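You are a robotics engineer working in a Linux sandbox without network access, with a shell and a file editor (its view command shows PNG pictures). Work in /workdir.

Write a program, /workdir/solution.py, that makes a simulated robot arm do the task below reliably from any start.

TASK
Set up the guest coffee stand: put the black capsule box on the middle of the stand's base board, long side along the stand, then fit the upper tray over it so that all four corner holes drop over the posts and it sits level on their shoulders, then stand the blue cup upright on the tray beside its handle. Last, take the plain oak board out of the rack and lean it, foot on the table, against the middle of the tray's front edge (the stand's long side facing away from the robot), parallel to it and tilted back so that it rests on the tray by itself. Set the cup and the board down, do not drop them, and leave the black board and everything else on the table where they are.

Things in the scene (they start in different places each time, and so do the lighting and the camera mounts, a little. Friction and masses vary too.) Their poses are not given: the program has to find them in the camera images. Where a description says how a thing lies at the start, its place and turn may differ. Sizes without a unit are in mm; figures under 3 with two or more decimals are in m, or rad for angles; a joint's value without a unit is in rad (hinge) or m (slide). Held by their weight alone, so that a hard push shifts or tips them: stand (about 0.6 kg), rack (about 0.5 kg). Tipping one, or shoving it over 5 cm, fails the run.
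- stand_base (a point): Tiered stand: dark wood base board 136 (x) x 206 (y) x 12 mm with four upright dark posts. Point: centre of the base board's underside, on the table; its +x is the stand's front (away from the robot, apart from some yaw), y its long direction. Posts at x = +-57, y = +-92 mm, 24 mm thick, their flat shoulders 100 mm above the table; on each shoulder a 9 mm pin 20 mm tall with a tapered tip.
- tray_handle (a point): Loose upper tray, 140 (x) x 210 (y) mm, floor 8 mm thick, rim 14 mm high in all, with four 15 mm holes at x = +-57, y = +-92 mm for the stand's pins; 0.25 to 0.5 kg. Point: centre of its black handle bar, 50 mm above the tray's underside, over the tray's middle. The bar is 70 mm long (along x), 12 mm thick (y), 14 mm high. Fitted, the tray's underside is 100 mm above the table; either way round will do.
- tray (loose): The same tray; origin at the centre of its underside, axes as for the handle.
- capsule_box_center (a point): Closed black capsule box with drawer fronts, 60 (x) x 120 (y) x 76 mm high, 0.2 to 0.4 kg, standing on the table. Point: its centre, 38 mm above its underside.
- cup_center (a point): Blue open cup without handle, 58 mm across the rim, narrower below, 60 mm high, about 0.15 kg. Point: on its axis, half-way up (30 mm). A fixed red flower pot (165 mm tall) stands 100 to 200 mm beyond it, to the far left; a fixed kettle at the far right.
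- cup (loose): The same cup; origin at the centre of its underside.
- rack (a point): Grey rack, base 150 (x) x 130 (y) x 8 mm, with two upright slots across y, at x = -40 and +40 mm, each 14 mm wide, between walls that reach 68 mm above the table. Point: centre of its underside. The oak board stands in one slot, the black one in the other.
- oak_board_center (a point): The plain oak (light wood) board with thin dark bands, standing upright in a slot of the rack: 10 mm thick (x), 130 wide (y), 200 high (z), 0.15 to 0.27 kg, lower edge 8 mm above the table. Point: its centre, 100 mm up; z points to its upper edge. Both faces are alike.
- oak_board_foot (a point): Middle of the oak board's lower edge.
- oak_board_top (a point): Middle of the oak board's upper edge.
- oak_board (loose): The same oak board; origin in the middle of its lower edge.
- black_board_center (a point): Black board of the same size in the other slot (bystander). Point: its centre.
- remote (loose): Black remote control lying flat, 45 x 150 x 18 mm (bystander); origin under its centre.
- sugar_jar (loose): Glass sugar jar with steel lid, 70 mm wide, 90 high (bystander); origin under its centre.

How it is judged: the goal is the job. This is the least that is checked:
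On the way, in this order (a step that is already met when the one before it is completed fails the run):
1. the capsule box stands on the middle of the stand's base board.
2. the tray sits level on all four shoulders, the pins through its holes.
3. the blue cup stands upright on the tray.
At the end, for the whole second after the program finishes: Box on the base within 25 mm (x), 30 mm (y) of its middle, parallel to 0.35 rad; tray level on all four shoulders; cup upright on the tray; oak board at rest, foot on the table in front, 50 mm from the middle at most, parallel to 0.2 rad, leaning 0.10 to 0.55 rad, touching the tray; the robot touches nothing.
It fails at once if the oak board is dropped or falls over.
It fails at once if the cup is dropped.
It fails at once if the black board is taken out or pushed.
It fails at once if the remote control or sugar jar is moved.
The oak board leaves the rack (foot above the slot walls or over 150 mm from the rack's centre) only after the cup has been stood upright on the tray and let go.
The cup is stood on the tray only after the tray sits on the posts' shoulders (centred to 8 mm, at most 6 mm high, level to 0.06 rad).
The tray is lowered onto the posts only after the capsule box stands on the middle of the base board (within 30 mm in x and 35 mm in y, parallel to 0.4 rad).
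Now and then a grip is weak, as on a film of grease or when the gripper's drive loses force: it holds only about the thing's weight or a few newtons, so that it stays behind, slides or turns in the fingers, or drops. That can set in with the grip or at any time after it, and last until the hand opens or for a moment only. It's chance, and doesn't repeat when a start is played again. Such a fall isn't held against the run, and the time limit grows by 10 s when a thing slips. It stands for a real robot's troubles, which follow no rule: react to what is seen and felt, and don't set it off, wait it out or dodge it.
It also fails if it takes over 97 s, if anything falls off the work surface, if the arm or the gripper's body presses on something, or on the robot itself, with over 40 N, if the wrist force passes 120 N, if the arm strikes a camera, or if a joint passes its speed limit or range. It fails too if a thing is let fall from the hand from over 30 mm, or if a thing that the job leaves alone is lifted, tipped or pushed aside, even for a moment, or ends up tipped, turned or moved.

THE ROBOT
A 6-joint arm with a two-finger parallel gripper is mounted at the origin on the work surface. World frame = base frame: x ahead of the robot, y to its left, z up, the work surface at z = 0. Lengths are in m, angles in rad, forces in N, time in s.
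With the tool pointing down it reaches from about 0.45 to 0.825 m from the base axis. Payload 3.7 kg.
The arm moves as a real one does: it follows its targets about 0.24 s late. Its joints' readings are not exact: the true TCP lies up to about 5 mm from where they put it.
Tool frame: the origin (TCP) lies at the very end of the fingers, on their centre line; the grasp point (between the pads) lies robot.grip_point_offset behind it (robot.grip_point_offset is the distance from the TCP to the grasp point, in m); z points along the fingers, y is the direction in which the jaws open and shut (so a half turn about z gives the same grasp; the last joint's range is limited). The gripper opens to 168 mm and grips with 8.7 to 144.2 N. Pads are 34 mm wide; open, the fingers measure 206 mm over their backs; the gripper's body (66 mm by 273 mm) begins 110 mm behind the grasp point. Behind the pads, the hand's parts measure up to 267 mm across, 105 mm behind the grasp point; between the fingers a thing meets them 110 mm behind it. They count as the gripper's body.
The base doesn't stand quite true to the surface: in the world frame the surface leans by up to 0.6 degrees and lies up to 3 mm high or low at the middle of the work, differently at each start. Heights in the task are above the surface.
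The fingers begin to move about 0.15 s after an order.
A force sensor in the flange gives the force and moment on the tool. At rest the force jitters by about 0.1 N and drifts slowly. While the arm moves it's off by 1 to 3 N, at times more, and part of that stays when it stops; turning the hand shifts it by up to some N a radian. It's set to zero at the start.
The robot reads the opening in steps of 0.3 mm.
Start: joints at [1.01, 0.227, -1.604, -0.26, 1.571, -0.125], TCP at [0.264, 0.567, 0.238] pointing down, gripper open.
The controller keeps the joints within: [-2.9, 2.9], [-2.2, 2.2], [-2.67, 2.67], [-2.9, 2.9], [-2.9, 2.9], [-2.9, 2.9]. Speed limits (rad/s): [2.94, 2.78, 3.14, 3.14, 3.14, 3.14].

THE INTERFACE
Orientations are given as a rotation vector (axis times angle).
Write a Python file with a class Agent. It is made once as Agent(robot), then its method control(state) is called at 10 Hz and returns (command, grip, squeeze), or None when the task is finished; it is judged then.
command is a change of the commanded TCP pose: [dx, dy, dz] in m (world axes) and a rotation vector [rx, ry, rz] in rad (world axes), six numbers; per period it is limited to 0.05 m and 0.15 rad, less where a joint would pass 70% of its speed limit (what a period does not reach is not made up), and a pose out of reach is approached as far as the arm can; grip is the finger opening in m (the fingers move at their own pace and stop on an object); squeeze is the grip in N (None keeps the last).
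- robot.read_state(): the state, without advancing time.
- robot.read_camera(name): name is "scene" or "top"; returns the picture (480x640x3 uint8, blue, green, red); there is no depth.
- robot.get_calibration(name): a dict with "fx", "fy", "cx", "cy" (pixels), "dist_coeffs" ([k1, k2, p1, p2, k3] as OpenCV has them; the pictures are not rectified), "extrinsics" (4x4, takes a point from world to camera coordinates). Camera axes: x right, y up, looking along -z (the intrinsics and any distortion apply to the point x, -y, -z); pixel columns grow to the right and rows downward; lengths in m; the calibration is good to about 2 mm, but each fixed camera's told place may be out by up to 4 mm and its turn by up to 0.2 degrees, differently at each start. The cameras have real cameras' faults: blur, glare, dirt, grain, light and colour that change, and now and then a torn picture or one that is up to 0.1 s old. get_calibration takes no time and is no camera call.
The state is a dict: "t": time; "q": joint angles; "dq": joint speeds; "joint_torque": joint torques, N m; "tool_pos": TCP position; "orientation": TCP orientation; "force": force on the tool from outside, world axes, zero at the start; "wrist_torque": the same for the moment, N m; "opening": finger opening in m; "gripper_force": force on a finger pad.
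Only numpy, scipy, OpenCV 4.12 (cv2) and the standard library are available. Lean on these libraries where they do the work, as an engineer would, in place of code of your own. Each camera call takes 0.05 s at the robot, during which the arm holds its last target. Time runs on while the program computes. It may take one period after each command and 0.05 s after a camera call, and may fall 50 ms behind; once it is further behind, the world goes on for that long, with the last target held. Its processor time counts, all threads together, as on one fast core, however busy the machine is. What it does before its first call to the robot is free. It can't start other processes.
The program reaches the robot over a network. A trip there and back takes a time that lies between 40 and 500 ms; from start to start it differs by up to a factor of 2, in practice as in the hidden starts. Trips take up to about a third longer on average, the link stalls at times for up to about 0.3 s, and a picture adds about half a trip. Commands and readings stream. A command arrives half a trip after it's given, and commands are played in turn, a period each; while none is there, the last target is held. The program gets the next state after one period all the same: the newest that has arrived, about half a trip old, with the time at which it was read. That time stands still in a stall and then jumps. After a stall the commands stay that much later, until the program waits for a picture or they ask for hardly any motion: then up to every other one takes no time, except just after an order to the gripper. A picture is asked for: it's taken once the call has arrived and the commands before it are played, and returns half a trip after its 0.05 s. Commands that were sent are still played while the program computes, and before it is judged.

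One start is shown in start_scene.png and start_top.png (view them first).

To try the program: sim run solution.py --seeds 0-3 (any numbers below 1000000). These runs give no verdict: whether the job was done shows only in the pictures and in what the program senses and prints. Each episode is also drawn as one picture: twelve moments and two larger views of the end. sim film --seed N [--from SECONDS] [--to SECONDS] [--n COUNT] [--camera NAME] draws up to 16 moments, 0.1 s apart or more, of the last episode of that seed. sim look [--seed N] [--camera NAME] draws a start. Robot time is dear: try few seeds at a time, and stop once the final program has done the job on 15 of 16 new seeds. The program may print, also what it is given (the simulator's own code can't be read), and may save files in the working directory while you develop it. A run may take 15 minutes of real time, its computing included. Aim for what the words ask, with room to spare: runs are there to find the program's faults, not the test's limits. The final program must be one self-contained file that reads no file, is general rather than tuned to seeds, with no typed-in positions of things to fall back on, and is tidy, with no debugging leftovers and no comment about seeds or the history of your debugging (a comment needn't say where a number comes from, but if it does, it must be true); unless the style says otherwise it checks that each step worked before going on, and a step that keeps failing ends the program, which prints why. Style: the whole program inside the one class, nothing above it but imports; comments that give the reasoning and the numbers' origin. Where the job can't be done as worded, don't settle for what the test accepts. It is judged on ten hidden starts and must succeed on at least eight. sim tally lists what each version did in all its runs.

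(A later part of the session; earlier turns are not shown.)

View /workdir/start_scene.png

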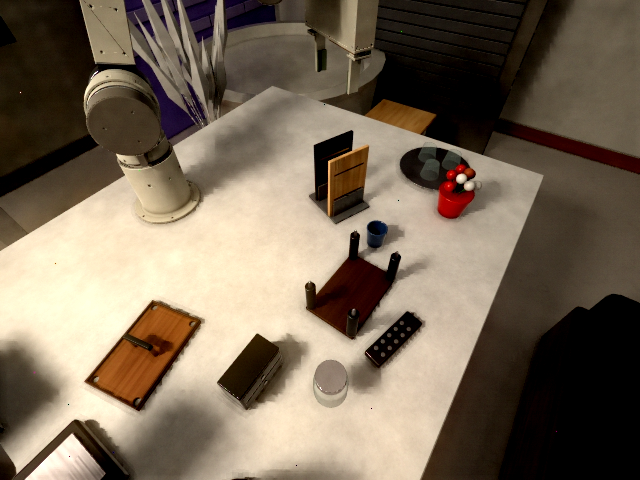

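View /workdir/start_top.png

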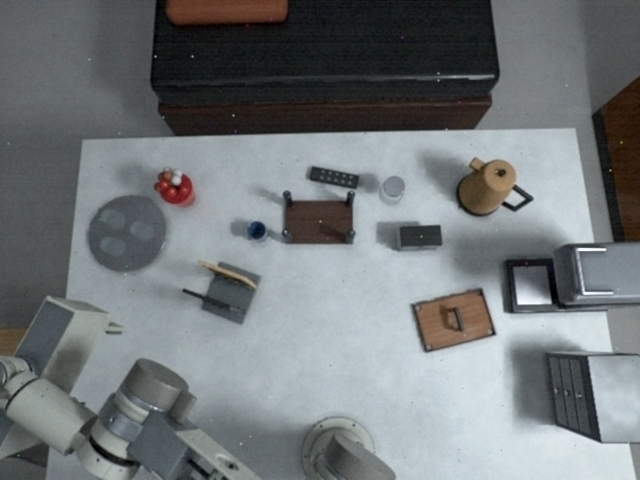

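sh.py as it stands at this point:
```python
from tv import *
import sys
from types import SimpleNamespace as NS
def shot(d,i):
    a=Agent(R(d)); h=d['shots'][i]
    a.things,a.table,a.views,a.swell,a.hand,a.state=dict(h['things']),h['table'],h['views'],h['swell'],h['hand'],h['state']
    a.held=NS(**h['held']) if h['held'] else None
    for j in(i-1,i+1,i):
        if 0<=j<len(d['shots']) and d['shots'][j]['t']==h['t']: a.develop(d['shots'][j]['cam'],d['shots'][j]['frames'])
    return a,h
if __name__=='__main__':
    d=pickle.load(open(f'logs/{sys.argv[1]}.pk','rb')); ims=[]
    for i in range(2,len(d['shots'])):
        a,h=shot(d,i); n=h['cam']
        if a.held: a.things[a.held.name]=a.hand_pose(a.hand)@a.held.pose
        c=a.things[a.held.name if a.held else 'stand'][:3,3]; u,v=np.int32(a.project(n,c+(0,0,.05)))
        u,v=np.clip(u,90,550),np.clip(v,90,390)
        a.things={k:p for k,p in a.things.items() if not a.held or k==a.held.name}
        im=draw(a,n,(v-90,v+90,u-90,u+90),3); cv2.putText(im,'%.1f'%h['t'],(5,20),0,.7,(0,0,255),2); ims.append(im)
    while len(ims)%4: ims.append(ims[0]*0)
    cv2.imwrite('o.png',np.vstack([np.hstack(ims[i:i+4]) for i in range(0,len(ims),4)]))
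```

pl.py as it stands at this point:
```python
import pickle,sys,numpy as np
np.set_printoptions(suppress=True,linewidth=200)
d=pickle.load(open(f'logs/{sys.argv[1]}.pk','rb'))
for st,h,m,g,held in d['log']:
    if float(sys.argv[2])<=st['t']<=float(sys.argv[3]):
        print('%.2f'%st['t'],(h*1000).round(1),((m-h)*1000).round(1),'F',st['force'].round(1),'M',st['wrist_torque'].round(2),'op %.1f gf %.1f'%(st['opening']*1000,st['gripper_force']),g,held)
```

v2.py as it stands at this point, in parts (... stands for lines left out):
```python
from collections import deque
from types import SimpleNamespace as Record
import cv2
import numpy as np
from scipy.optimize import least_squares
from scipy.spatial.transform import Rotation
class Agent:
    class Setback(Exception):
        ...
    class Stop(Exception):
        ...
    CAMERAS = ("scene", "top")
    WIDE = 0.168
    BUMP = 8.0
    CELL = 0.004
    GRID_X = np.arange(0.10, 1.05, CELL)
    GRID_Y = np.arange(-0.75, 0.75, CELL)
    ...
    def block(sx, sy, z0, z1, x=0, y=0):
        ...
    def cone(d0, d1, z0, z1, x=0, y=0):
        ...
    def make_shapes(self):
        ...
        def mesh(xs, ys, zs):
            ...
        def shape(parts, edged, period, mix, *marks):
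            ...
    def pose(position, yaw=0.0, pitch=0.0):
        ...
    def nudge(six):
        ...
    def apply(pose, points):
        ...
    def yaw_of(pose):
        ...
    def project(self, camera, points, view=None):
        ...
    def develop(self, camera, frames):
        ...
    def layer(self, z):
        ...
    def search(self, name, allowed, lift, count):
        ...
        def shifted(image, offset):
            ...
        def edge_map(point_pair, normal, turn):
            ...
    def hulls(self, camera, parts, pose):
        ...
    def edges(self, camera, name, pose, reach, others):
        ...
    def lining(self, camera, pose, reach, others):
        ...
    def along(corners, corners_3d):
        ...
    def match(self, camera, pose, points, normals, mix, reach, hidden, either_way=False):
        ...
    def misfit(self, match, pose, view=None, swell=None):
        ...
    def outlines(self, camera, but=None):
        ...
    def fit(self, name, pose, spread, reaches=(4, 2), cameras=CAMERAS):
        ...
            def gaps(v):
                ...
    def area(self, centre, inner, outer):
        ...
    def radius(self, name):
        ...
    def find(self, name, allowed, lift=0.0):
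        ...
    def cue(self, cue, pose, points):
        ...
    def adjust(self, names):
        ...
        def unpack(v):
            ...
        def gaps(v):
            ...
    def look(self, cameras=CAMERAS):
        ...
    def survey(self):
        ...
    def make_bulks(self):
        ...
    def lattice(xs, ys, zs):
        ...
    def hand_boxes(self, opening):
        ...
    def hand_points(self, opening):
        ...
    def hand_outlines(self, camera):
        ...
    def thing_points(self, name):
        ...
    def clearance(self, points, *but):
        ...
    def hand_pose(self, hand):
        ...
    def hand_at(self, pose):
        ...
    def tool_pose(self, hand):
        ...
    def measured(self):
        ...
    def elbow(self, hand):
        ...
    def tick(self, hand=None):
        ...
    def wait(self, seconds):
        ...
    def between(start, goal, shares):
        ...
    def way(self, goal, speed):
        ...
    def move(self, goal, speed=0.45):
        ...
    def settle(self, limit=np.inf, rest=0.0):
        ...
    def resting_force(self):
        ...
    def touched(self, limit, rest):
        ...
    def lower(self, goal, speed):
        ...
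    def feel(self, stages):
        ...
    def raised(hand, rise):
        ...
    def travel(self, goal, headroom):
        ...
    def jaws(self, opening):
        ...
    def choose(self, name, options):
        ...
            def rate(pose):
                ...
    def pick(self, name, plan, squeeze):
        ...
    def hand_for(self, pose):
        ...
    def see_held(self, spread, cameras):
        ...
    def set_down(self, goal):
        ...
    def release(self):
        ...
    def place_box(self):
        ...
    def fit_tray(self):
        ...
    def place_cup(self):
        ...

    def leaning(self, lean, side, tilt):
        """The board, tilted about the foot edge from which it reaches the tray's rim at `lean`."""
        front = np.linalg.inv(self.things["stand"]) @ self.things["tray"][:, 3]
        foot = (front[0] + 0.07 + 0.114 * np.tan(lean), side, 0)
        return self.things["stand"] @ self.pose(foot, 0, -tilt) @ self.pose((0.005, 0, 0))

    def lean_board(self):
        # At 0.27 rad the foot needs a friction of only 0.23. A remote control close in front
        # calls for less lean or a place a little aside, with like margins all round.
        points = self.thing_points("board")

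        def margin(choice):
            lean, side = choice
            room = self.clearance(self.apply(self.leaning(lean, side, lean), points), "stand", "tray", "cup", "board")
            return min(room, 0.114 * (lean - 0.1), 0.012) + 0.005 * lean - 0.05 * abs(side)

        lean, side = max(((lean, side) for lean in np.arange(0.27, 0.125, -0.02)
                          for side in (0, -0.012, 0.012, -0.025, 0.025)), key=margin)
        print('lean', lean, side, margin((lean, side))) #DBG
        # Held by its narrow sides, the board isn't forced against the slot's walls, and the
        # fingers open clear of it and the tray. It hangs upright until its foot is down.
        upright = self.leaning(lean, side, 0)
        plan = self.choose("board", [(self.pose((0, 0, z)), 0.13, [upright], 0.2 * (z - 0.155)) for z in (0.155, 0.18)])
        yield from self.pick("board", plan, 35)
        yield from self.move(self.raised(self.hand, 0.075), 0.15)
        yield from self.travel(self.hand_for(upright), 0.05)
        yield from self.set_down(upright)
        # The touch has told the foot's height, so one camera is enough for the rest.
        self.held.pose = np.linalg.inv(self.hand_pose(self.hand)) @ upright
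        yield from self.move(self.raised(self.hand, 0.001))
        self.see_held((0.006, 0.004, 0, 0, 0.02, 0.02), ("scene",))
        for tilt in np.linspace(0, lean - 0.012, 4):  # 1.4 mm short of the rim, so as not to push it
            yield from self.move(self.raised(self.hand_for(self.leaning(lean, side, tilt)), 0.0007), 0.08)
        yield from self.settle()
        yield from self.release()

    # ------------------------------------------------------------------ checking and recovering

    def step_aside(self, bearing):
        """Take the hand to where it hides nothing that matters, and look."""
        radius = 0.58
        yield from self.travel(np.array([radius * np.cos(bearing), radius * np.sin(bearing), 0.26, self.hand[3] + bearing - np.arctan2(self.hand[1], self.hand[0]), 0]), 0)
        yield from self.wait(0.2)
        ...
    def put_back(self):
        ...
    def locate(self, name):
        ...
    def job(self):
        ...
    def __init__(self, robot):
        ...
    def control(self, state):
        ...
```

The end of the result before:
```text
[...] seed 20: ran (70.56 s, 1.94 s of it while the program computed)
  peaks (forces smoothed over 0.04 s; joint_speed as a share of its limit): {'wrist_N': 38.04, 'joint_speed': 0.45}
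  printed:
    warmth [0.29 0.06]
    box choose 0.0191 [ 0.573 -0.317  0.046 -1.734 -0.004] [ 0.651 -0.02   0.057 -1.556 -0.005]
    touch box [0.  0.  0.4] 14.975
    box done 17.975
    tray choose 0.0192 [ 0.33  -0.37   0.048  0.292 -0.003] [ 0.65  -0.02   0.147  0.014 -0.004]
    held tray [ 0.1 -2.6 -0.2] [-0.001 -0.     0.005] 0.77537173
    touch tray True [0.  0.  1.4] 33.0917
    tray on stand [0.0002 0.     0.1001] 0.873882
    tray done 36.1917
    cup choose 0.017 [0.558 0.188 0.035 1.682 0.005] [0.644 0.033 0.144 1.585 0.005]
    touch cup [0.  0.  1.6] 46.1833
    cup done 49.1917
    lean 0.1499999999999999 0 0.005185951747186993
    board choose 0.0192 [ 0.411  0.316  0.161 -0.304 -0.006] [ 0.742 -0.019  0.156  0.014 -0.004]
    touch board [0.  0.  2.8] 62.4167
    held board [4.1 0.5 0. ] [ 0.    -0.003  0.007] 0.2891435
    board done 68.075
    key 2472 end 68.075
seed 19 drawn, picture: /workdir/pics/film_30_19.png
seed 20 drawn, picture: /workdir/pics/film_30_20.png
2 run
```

```bash
cd /workdir; M=v2 python3 sh.py 2472; sim tally | tail -2; python3 pl.py 2472 61.5 66 | cut -c1-150
```

View /workdir/o.png

View /workdir/pics/film_30_20.png

```text
version 5, dev.py: 2 runs, on seeds 19-20; peak wrist force 41 N, highest fall 0 mm, largest shift of a thing to be left alone 0 mm
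The program as it stands hasn't run.
61.52 [742.5 -18.6 160.   14.4  -4.5] [ 0.4  0.4  2.9  0.  -1.9] F [ 3.8 -1.2 -1.4] M [-0.05 -0.04  0.09] op 130.1 gf 34.8 0.0 board
61.62 [742.5 -18.6 159.4  14.4  -4.5] [ 0.3  0.4  3.1  0.  -1.7] F [ 3.8 -1.1 -1.2] M [-0.05 -0.04  0.09] op 130.1 gf 34.8 0.0 board
61.71 [742.5 -18.6 158.8  14.4  -4.5] [ 0.3  0.4  3.2  0.  -1.6] F [ 3.9 -1.1 -1.3] M [-0.05 -0.05  0.09] op 130.1 gf 34.8 0.0 board
61.82 [742.5 -18.6 158.2  14.4  -4.5] [ 0.2  0.4  3.1  0.  -1.4] F [ 4.  -1.2 -1.2] M [-0.05 -0.04  0.1 ] op 130.1 gf 34.8 0.0 board
61.92 [742.5 -18.6 157.6  14.4  -4.5] [ 0.2  0.4  3.1  0.  -1.2] F [ 4.1 -1.2 -0.9] M [-0.05 -0.05  0.1 ] op 130.1 gf 34.8 0.0 board
62.02 [742.5 -18.6 157.   14.4  -4.5] [ 0.2  0.4  3.1  0.  -1.2] F [ 4.1 -1.  -1.1] M [-0.05 -0.05  0.09] op 130.1 gf 34.8 0.0 board
62.12 [742.5 -18.6 156.4  14.4  -4.5] [ 0.2  0.4  3.1  0.  -1.2] F [ 4.4 -0.7 -1.2] M [-0.04 -0.05  0.1 ] op 130.1 gf 34.8 0.0 board
62.20 [742.5 -18.6 155.8  14.4  -4.5] [ 0.2  0.4  3.2  0.  -1.2] F [ 4.3 -0.5 -1.7] M [-0.04 -0.05  0.08] op 130.1 gf 34.8 0.0 board
62.32 [742.5 -18.6 158.6  14.4  -4.5] [ 0.4  0.4  0.   0.  -2. ] F [ 3.4 -0.1  1.6] M [ 0.02 -0.    0.07] op 130.1 gf 34.8 0.0 board
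62.42 [742.5 -18.6 158.6  14.4  -4.5] [ 0.7  0.4 -0.1  0.  -3. ] F [3.7 0.3 4.9] M [0.09 0.03 0.07] op 130.1 gf 34.8 0.0 board
62.52 [742.5 -18.6 158.6  14.4  -4.5] [ 1.   0.4 -0.1  0.  -3.9] F [3.7 0.9 7.6] M [0.15 0.06 0.06] op 130.1 gf 34.8 0.0 board
62.61 [742.5 -18.6 159.6  14.4  -4.5] [ 1.1  0.4 -1.1  0.  -4. ] F [3.3 0.8 7.6] M [0.13 0.07 0.07] op 130.1 gf 34.8 0.0 board
62.72 [742.5 -18.6 159.3  14.4  -4.5] [ 0.9  0.4 -0.9  0.  -3.4] F [ 3.6 -0.   8.9] M [-0.07  0.03  0.08] op 130.1 gf 34.7 0.0 board
63.38 [740.7 -18.6 159.3  14.4 -16. ] [ 1.7  0.4  0.  -0.2 11.5] F [ 4.3 -1.  -1.4] M [-0.05 -0.06  0.1 ] op 130.1 gf 34.8 0.0 board
63.47 [737.  -18.7 159.3  14.6 -39. ] [ 5.5  0.4  0.4 -0.3 33.9] F [ 4.  -1.4 -1.1] M [-0.05 -0.05  0.09] op 130.1 gf 34.8 0.0 board
63.58 [735.2 -18.7 159.3  14.6 -50.5] [ 7.4  0.5  0.6 -0.3 44.9] F [ 3.8 -1.  -1.5] M [-0.04 -0.04  0.09] op 130.1 gf 34.8 0.0 board
63.67 [733.4 -18.7 159.2  14.7 -62. ] [ 9.1  0.5  0.9 -0.1 50.6] F [ 4.4 -0.5 -1.4] M [-0.05 -0.12  0.08] op 130.1 gf 34.8 0.0 board
63.77 [729.8 -18.8 159.1  14.8 -85. ] [10.7  0.6  0.4 -0.  63.1] F [ 4.2 -1.  -1.7] M [-0.03 -0.02  0.09] op 130.1 gf 34.8 0.0 board
63.87 [728.  -18.8 159.   14.8 -96.5] [10.2  0.6  0.8 -0.2 62.8] F [ 4.1 -1.1 -1.4] M [-0.03  0.07  0.1 ] op 130.1 gf 34.8 0.0 board
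63.98 [ 726.2  -18.8  158.9   14.9 -108. ] [10.1  0.5  1.7 -0.3 59.3] F [ 4.1 -1.4 -0.8] M [-0.05  0.07  0.09] op 130.1 gf 34.8 0.0 board
64.08 [ 722.5  -18.9  158.5   15.  -131. ] [11.5  0.5  1.8 -0.2 66.9] F [ 4.6 -1.  -1.5] M [-0.05  0.11  0.1 ] op 130.1 gf 34.8 0.0 board
64.17 [ 720.7  -18.9  158.4   15.1 -142.5] [10.7  0.5  1.6 -0.3 64.8] F [ 4.7 -1.6 -1.4] M [-0.07  0.21  0.11] op 130.1 gf 34.8 0.0 board
64.28 [ 720.7  -18.9  158.4   15.1 -142.5] [ 8.4  0.4  1.9 -0.2 49. ] F [ 4.7 -1.2 -0.7] M [-0.07  0.22  0.09] op 130.1 gf 34.8 0.0 board
64.38 [ 720.7  -18.9  158.4   15.1 -142.5] [ 6.1  0.4  1.6 -0.1 32.8] F [ 4.3 -1.7 -0.9] M [-0.06  0.26  0.09] op 130.1 gf 34.8 0.0 board
64.47 [ 720.7  -18.9  158.4   15.1 -142.5] [ 3.2  0.4  1.2 -0.1 18. ] F [ 4.8 -1.  -1.9] M [-0.07  0.07  0.02] op 130.1 gf 34.8 0.0 board
64.58 [ 720.7  -18.9  158.4   15.1 -142.5] [ 1.7  0.4  1.5 -0.4  7.1] F [ 6.2 -0.9 -2.5] M [-0.02 -0.41  0.01] op 130.1 gf 34.8 0.0 board
64.63 [ 720.7  -18.9  158.4   15.1 -142.5] [ 1.3  0.4  1.5 -0.1  3.4] F [ 7.2 -0.7 -2.1] M [-0.01 -0.49  0.01] op 130.1 gf 34.8 0.0 board
64.63 [ 720.7  -18.9  158.4   15.1 -142.5] [ 1.3  0.4  1.5 -0.1  3.4] F [ 7.2 -0.7 -2.1] M [-0.01 -0.49  0.01] op 130.1 gf 34.8 0.0 board
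64.88 [ 720.7  -18.9  158.4   15.1 -142.5] [ 0.9  0.4  1.2 -0.1 -1.9] F [ 7.4 -1.   1.9] M [-0.   -0.79 -0.03] op 130.1 gf 34.9 0.158 None
64.97 [ 720.7  -18.9  158.4   15.1 -142.5] [ 0.8  0.4  1.1 -0.1 -2.2] F [ 8.  -0.9  2.4] M [ 0.01 -0.94 -0.05] op 130.1 gf 34.9 0.158 None
65.08 [ 720.7  -18.9  158.4   15.1 -142.5] [ 0.7  0.4  1.  -0.1 -2.3] F [ 8.4 -0.7  2.4] M [ 0.02 -1.07 -0.07] op 130.1 gf 34.9 0.158 None
65.17 [ 720.7  -18.9  158.4   15.1 -142.5] [ 0.6  0.4  1.  -0.1 -2.2] F [ 8.9 -0.9  2.9] M [ 0.03 -1.19 -0.09] op 130.1 gf 34.9 0.158 None
65.27 [ 720.7  -18.9  158.4   15.1 -142.5] [ 0.1  0.5  0.3  0.5 -0.9] F [ 4.2 -1.4  0.2] M [-0.08  0.36  0.09] op 138.6 gf 0.1 0.158 None
65.38 [ 720.7  -18.9  158.4   15.1 -142.5] [-0.1  0.5  0.1  0.5 -0.6] F [ 4.5 -1.4  0.5] M [-0.06  0.33  0.1 ] op 153.5 gf 0.0 0.158 None
65.47 [ 720.7  -18.9  165.2   15.1 -142.5] [-0.1  0.5 -6.7  0.5 -0.6] F [ 4.4 -1.7  1. ] M [-0.06  0.32  0.09] op 157.5 gf 0.0 0.158 None
65.58 [ 720.7  -18.9  183.8   15.1 -142.5] [ -0.1   0.5 -25.3   0.5  -0.6] F [ 4.2 -1.4  0.9] M [-0.05  0.33  0.09] op 158.1 gf 0.0 0.158 None
65.67 [ 720.7  -18.9  209.2   15.1 -142.5] [ -0.1   0.5 -50.7   0.5  -0.5] F [ 4.3 -1.5  0.8] M [-0.06  0.33  0.1 ] op 158.1 gf 0.0 0.158 None
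65.78 [ 720.7  -18.9  234.6   15.1 -142.5] [ -0.7   0.6 -76.4   0.5   1.4] F [ 4.  -1.7  0.1] M [-0.06  0.33  0.09] op 158.1 gf 0.0 0.158 None
65.88 [ 720.7  -18.9  253.2   15.1 -142.5] [ -1.7   0.7 -92.2   0.5   5.3] F [ 3.6 -1.3 -2.9] M [-0.04  0.39  0.09] op 158.1 gf 0.0 0.158 None
65.96 [ 720.7  -18.9  260.    15.1 -142.5] [ -1.4   0.7 -89.7   0.5   5.5] F [ 4.4 -0.9 -2.4] M [-0.04  0.35  0.08] op 158.1 gf 0.0 0.158 None
```

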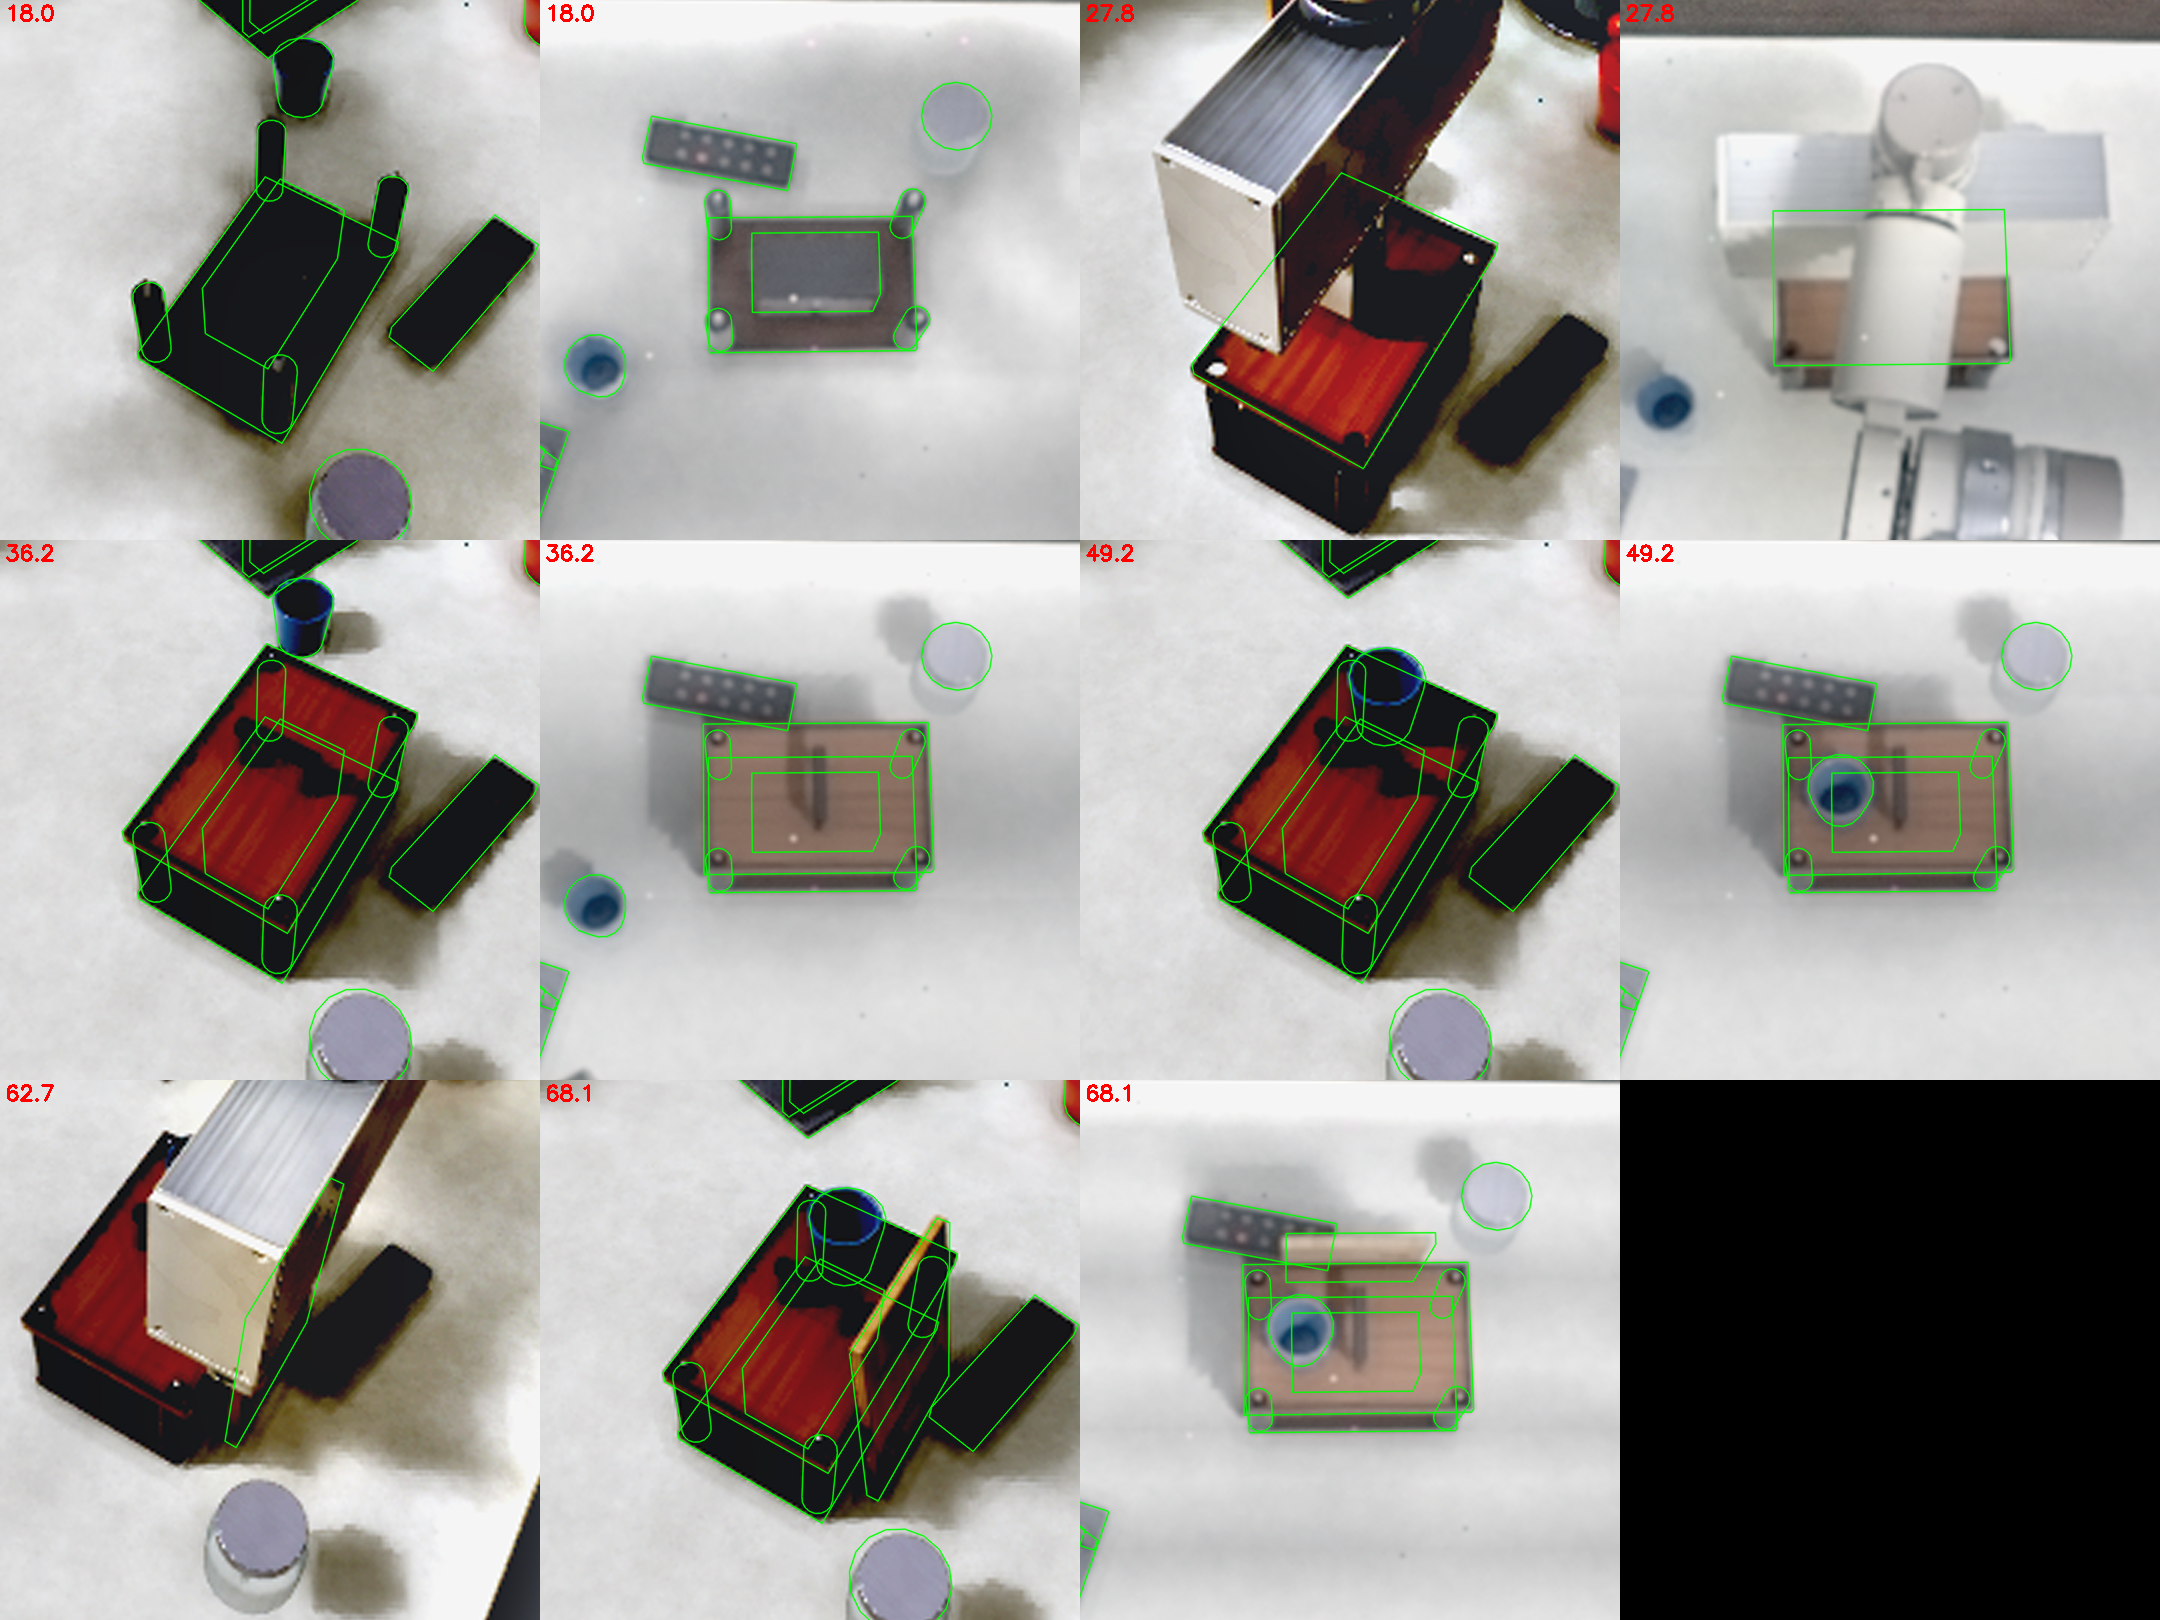

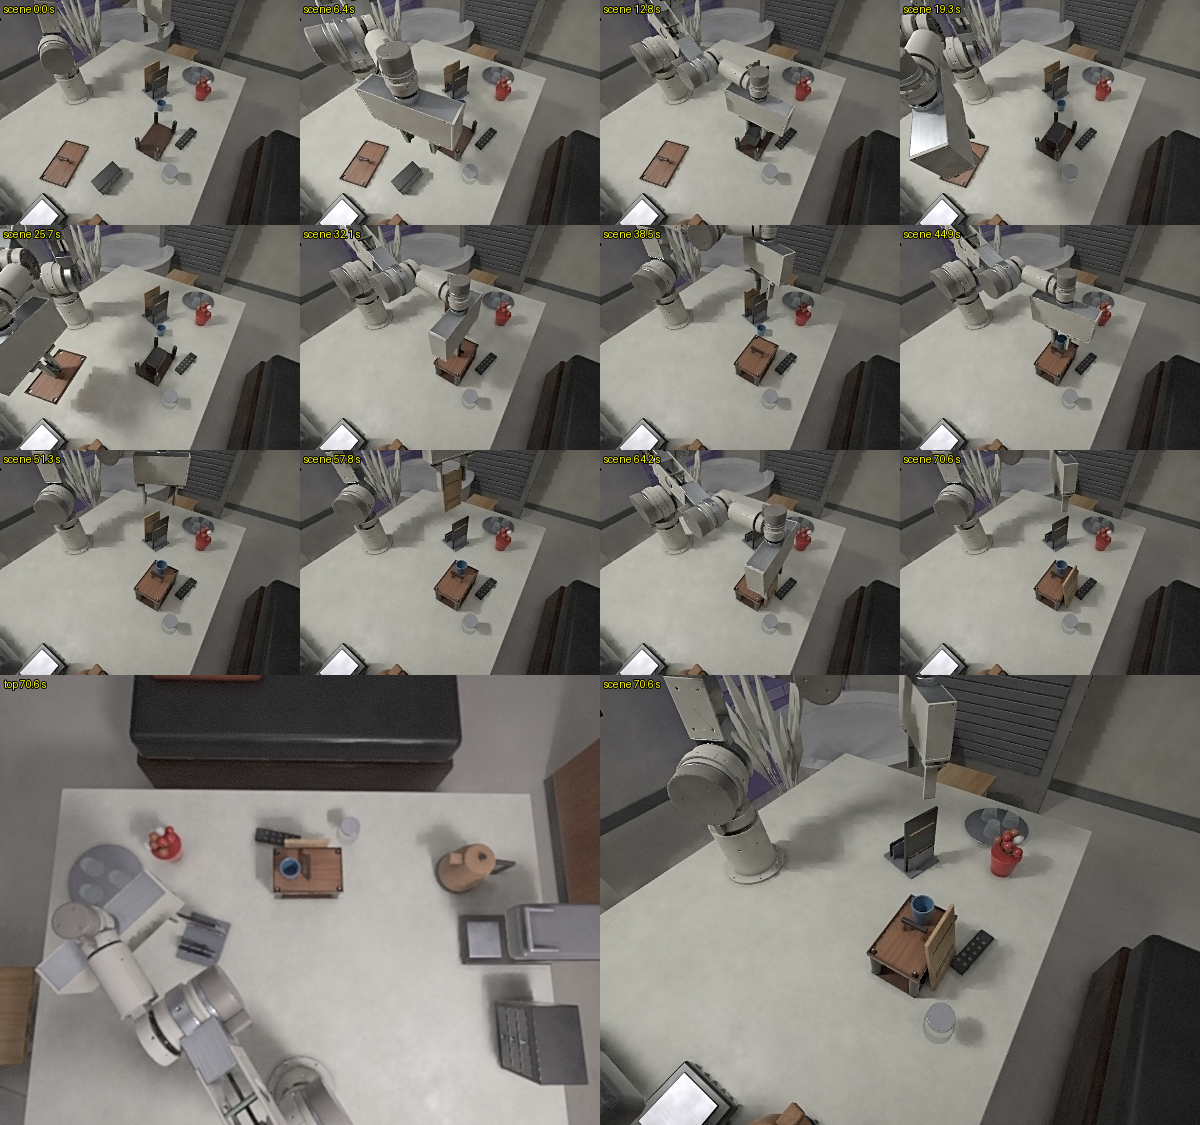

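```bash
cd /workdir; python3 - <<'E'
s=open('v2.py').read()
a=s.index('    def lean_board');b=s.index('    # ------------------------------------------------------------------ checking')
s=s[:a]+'''    def plan_lean(self):
        """The lean, the place along the tray and the room that this leaves before the foot.

        At 0.27 rad the foot needs a friction of only 0.23. A remote control close in front
        calls for less lean or a place a little aside, with like margins all round.
        """
        points = self.thing_points("board")
        choices = [(lean, side, self.clearance(self.apply(self.leaning(lean, side, lean), points),
                                               "stand", "tray", "box", "cup", "board"))
                   for lean in np.arange(0.27, 0.125, -0.01) for side in (0, -0.015, 0.015, -0.03, 0.03)]
        return max(choices, key=lambda c: min(c[2], 0.114 * (c[0] - 0.1), 0.012) + 0.005 * c[0] - 0.04 * abs(c[1]))

    def tilt_to_rim(self, lean, side):
        """Tilt the board about its foot, held just off the table; returns the tilt at the touch."""
        def hand(tilt):
            return self.raised(self.hand_for(self.leaning(lean, side, tilt)), 0.0025)

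        # The rim is expected within 0.08 rad, that is 9 mm.
        first = max(lean - 0.08, 0)
        for tilt in (0, first / 2, first):
            yield from self.move(hand(tilt), 0.08)
        yield from self.settle()
        axis = self.hand_pose(self.hand)[:3, 1]
        rest = self.state["wrist_torque"] @ axis
        for tilt in np.arange(first, lean + 0.16, 0.007):
            yield from self.tick(hand(tilt))
            # 1 N at the rim is 0.35 N m at the flange, far above the sensor's noise.
            if self.state["wrist_torque"] @ axis - rest > 0.3:
                tilt += self.hand[4] - self.measured()[4]
                yield from self.tick(hand(tilt))
                return tilt
        raise self.Setback("the board doesn't meet the tray")

    def lean_board(self):
        lean, side, room = self.plan_lean()
        # Where the room is small the foot first comes down nearer to the stand.
        first = lean - max(0.011 - room, 0) / 0.114
        upright = self.leaning(first, side, 0)
        # Held by its narrow sides, the board isn't forced against the slot's walls, and the
        # fingers open clear of it and the tray. It hangs upright until its foot is down.
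        plan = self.choose("board", [(self.pose((0, 0, z)), 0.13, [upright], 0.2 * (z - 0.155)) for z in (0.155, 0.18)])
        yield from self.pick("board", plan, 35)
        yield from self.move(self.raised(self.hand, 0.075), 0.15)
        yield from self.travel(self.hand_for(upright), 0.05)
        yield from self.set_down(upright)
        self.held.pose = np.linalg.inv(self.hand_pose(self.hand)) @ upright
        tilt = yield from self.tilt_to_rim(first, side)
        print('lean', lean, side, room, first, tilt) #DBG
        # Touching the table and the rim has told where the board truly is; now set the lean.
        self.held.pose = np.linalg.inv(self.hand_pose(self.raised(self.hand, -0.0025))) @ self.leaning(tilt, side, tilt)
        final = self.hand_for(self.leaning(lean, side, lean - 0.005))
        yield from self.move(self.raised(final, 0.0025), 0.05)
        yield from self.lower(self.raised(final, 0.0003), 0.01)
        yield from self.release()

'''+s[b:]
s=s.replace('''self.state["wrist_torque"] @ axis - rest > 0.3''','''rest - self.state["wrist_torque"] @ axis > 0.3''')
open('v2.py','w').write(s)
E
cat v2.py devtail.py > dev.py; sim run dev.py --seeds 7-14 | grep -v -e choose -e printed
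```

```text
seed 7: ran (80.97 s, 1.88 s of it while the program computed)
  peaks (forces smoothed over 0.04 s; joint_speed as a share of its limit): {'wrist_N': 16.76, 'joint_speed': 0.51}
    warmth [0.78 0.11]
    touch box [0. 0. 1.] 14.275
    box done 17.275
    held tray [-1.5 -2.8 -2.8] [-0.005 -0.003  0.004] 0.9025356
    touch tray True [0. 0. 1.] 30.25
    tray on stand [-2.000e-04 -1.000e-04  1.013e-01] 0.91599685
    tray done 33.35
    39 s: the grip on the cup is weak
    locate cup [(array([0.628, 0.305, 0.003]), 0.63, 2.77), (False, 0.0, 0.0)]
    touch cup [0.  0.  0.2] 54.8167
    cup done 58.0417
    touch board [0.  0.  2.1] 70.9833
    lean 0.16999999999999993 0 0.007972250346885056 0.14344079251653552 0.14079874711133442
    board done 78.2833
    key 60449 end 78.2833
seed 8: ran (70.06 s, 2.19 s of it while the program computed)
  peaks (forces smoothed over 0.04 s; joint_speed as a share of its limit): {'wrist_N': 23.38, 'joint_speed': 0.39}
    warmth [0.68 0.07]
    touch box [0.  0.  0.8] 15.0917
    box done 18.0917
    held tray [ 0.5 -0.6  0.4] [-0.004  0.003  0.014] 0.93786913
    touch tray True [0.  0.  1.4] 31.5667
    tray on stand [ 0.0004 -0.0006  0.1002] 0.97621185
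    tray done 34.5667
    touch cup [0.  0.  0.8] 45.6167
    cup done 48.6167
    touch board [ 0.   0.  -0.8] 60.5167
    lean 0.27 0 0.03519590289108009 0.27 0.2652706656188581
    board done 67.825
    key 17936 end 67.825
seed 9: ran (65.4 s, 1.51 s of it while the program computed)
  peaks (forces smoothed over 0.04 s; joint_speed as a share of its limit): {'wrist_N': 29.48, 'joint_speed': 0.48}
    warmth [0.59 0.27]
    touch box [ 0.   0.  -0.5] 13.7833
    box done 16.8917
    held tray [-0.8  0.2 -0.8] [-0.002 -0.005  0.005] 0.9201472
    touch tray True [0. 0. 0.] 29.5417
    tray on stand [0.0005 0.0004 0.1001] 0.99211353
    tray done 32.1417
    touch cup [ 0.  0. -0.] 41.9917
    cup done 44.6917
    touch board [0.  0.  0.7] 56.275
    lean 0.27 0 0.05 0.27 0.259128550169308
    board done 62.8667
    key 38672 end 62.8667
seed 10: ran (78.26 s, 2.02 s of it while the program computed)
  peaks (forces smoothed over 0.04 s; joint_speed as a share of its limit): {'wrist_N': 28.65, 'joint_speed': 0.41}
    warmth [0.7  0.24]
    touch box [0.  0.  0.4] 13.2833
    box done 16.4833
    held tray [ 0.3 -0.9 -1.4] [-0.002 -0.01   0.004] 0.99251777
    touch tray True [0.  0.  0.5] 31.0833
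    tray on stand [0.0003 0.0008 0.0998] 0.98307127
    tray done 33.8833
    38 s: the grip on the cup is weak
    locate cup [(array([0.629, 0.31 , 0.001]), 0.61, 2.72), (array([0.521, 0.148, 0.11 ]), 0.17, 0.82)]
    touch cup [ 0.   0.  -0.3] 52.925
    cup done 55.725
    touch board [ 0.   0.  -0.7] 67.7083
    lean 0.27 0 0.05 0.27 0.34229164411264146
    board done 75.9167
    key 81302 end 75.9167
seed 11: ran (69.38 s, 1.7 s of it while the program computed)
  peaks (forces smoothed over 0.04 s; joint_speed as a share of its limit): {'wrist_N': 23.78, 'joint_speed': 0.44}
    warmth [0.64 0.13]
    touch box [0.  0.  0.1] 14.1167
    box done 17.5167
    held tray [ 0.3 -2.2 -0.4] [-0.001 -0.01   0.005] 0.6211164
    touch tray True [0.  0.  0.9] 32.0583
    tray on stand [ 0.0003 -0.0007  0.0996] 0.88641685
    tray done 34.4583
    touch cup [ 0.  0. -1.] 46.15
    cup done 48.75
    touch board [0.  0.  1.3] 60.225
    lean 0.27 0 0.05 0.27 0.2862341095761609
    board done 67.125
    key 9879 end 67.125
seed 12: ran (67.73 s, 1.81 s of it while the program computed)
  peaks (forces smoothed over 0.04 s; joint_speed as a share of its limit): {'wrist_N': 43.06, 'joint_speed': 0.44}
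    warmth [0.67 0.14]
    touch box [0.  0.  0.3] 13.75
    box done 16.9417
    held tray [ 0.2 -0.9 -2.2] [-0.001 -0.019  0.004] 0.75936085
    touch tray True [0.  0.  0.2] 30.8833
    tray on stand [0.0012 0.0012 0.1001] 0.8696859
    tray done 33.5833
    touch cup [ 0.   0.  -0.1] 43.375
    cup done 46.2833
    touch board [0.  0.  0.5] 58.7333
    lean 0.27 0 0.05 0.27 0.24564281518884434
    board done 65.4417
    key 88176 end 65.4417
seed 13: ran (68.73 s, 1.99 s of it while the program computed)
  peaks (forces smoothed over 0.04 s; joint_speed as a share of its limit): {'wrist_N': 47.71, 'joint_speed': 0.46}
    warmth [0.54 0.17]
    touch box [0.  0.  0.7] 14.425
    box done 17.525
    held tray [ 0.5 -0.6 -1.5] [-0.004 -0.004  0.007] 0.88221556
    touch tray True [ 0.   0.  -0.1] 31.9083
    tray on stand [ 0.0008 -0.0003  0.1001] 0.9764714
    tray done 34.6083
    touch cup [ 0.  0. -0.] 43.9833
    cup done 46.6833
    touch board [ 0.   0.  -0.5] 59.6167
    lean 0.27 0 0.03990110246345825 0.27 0.251474371054595
    board done 66.4083
    key 86792 end 66.4083
seed 14: ran (65.75 s, 1.89 s of it while the program computed)
  peaks (forces smoothed over 0.04 s; joint_speed as a share of its limit): {'wrist_N': 29.24, 'joint_speed': 0.52}
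    warmth [0.64 0.2 ]
    touch box [ 0.   0.  -1.2] 14.5167
    box done 17.5167
    held tray [-2.8  3.4 -0.8] [-0.002 -0.015  0.012] 0.76760536
    touch tray True [0.  0.  0.9] 29.3333
    tray on stand [ 0.0017 -0.0005  0.1005] 0.943964
    tray done 32.1333
    touch cup [ 0.   0.  -2.2] 43.0917
    cup done 46.0833
    touch board [0. 0. 2.] 56.4333
    lean 0.27 0 0.05 0.27 0.2763711246687431
    board done 63.5333
    key 7602 end 63.5333
seed 7 drawn, picture: /workdir/pics/film_38_7.png
seed 8 drawn, picture: /workdir/pics/film_38_8.png
seed 9 drawn, picture: /workdir/pics/film_38_9.png
seed 10 drawn, picture: /workdir/pics/film_38_10.png
seed 11 drawn, picture: /workdir/pics/film_38_11.png
seed 12 drawn, picture: /workdir/pics/film_38_12.png
seed 13 drawn, picture: /workdir/pics/film_38_13.png
seed 14 drawn, picture: /workdir/pics/film_38_14.png
8 run
```

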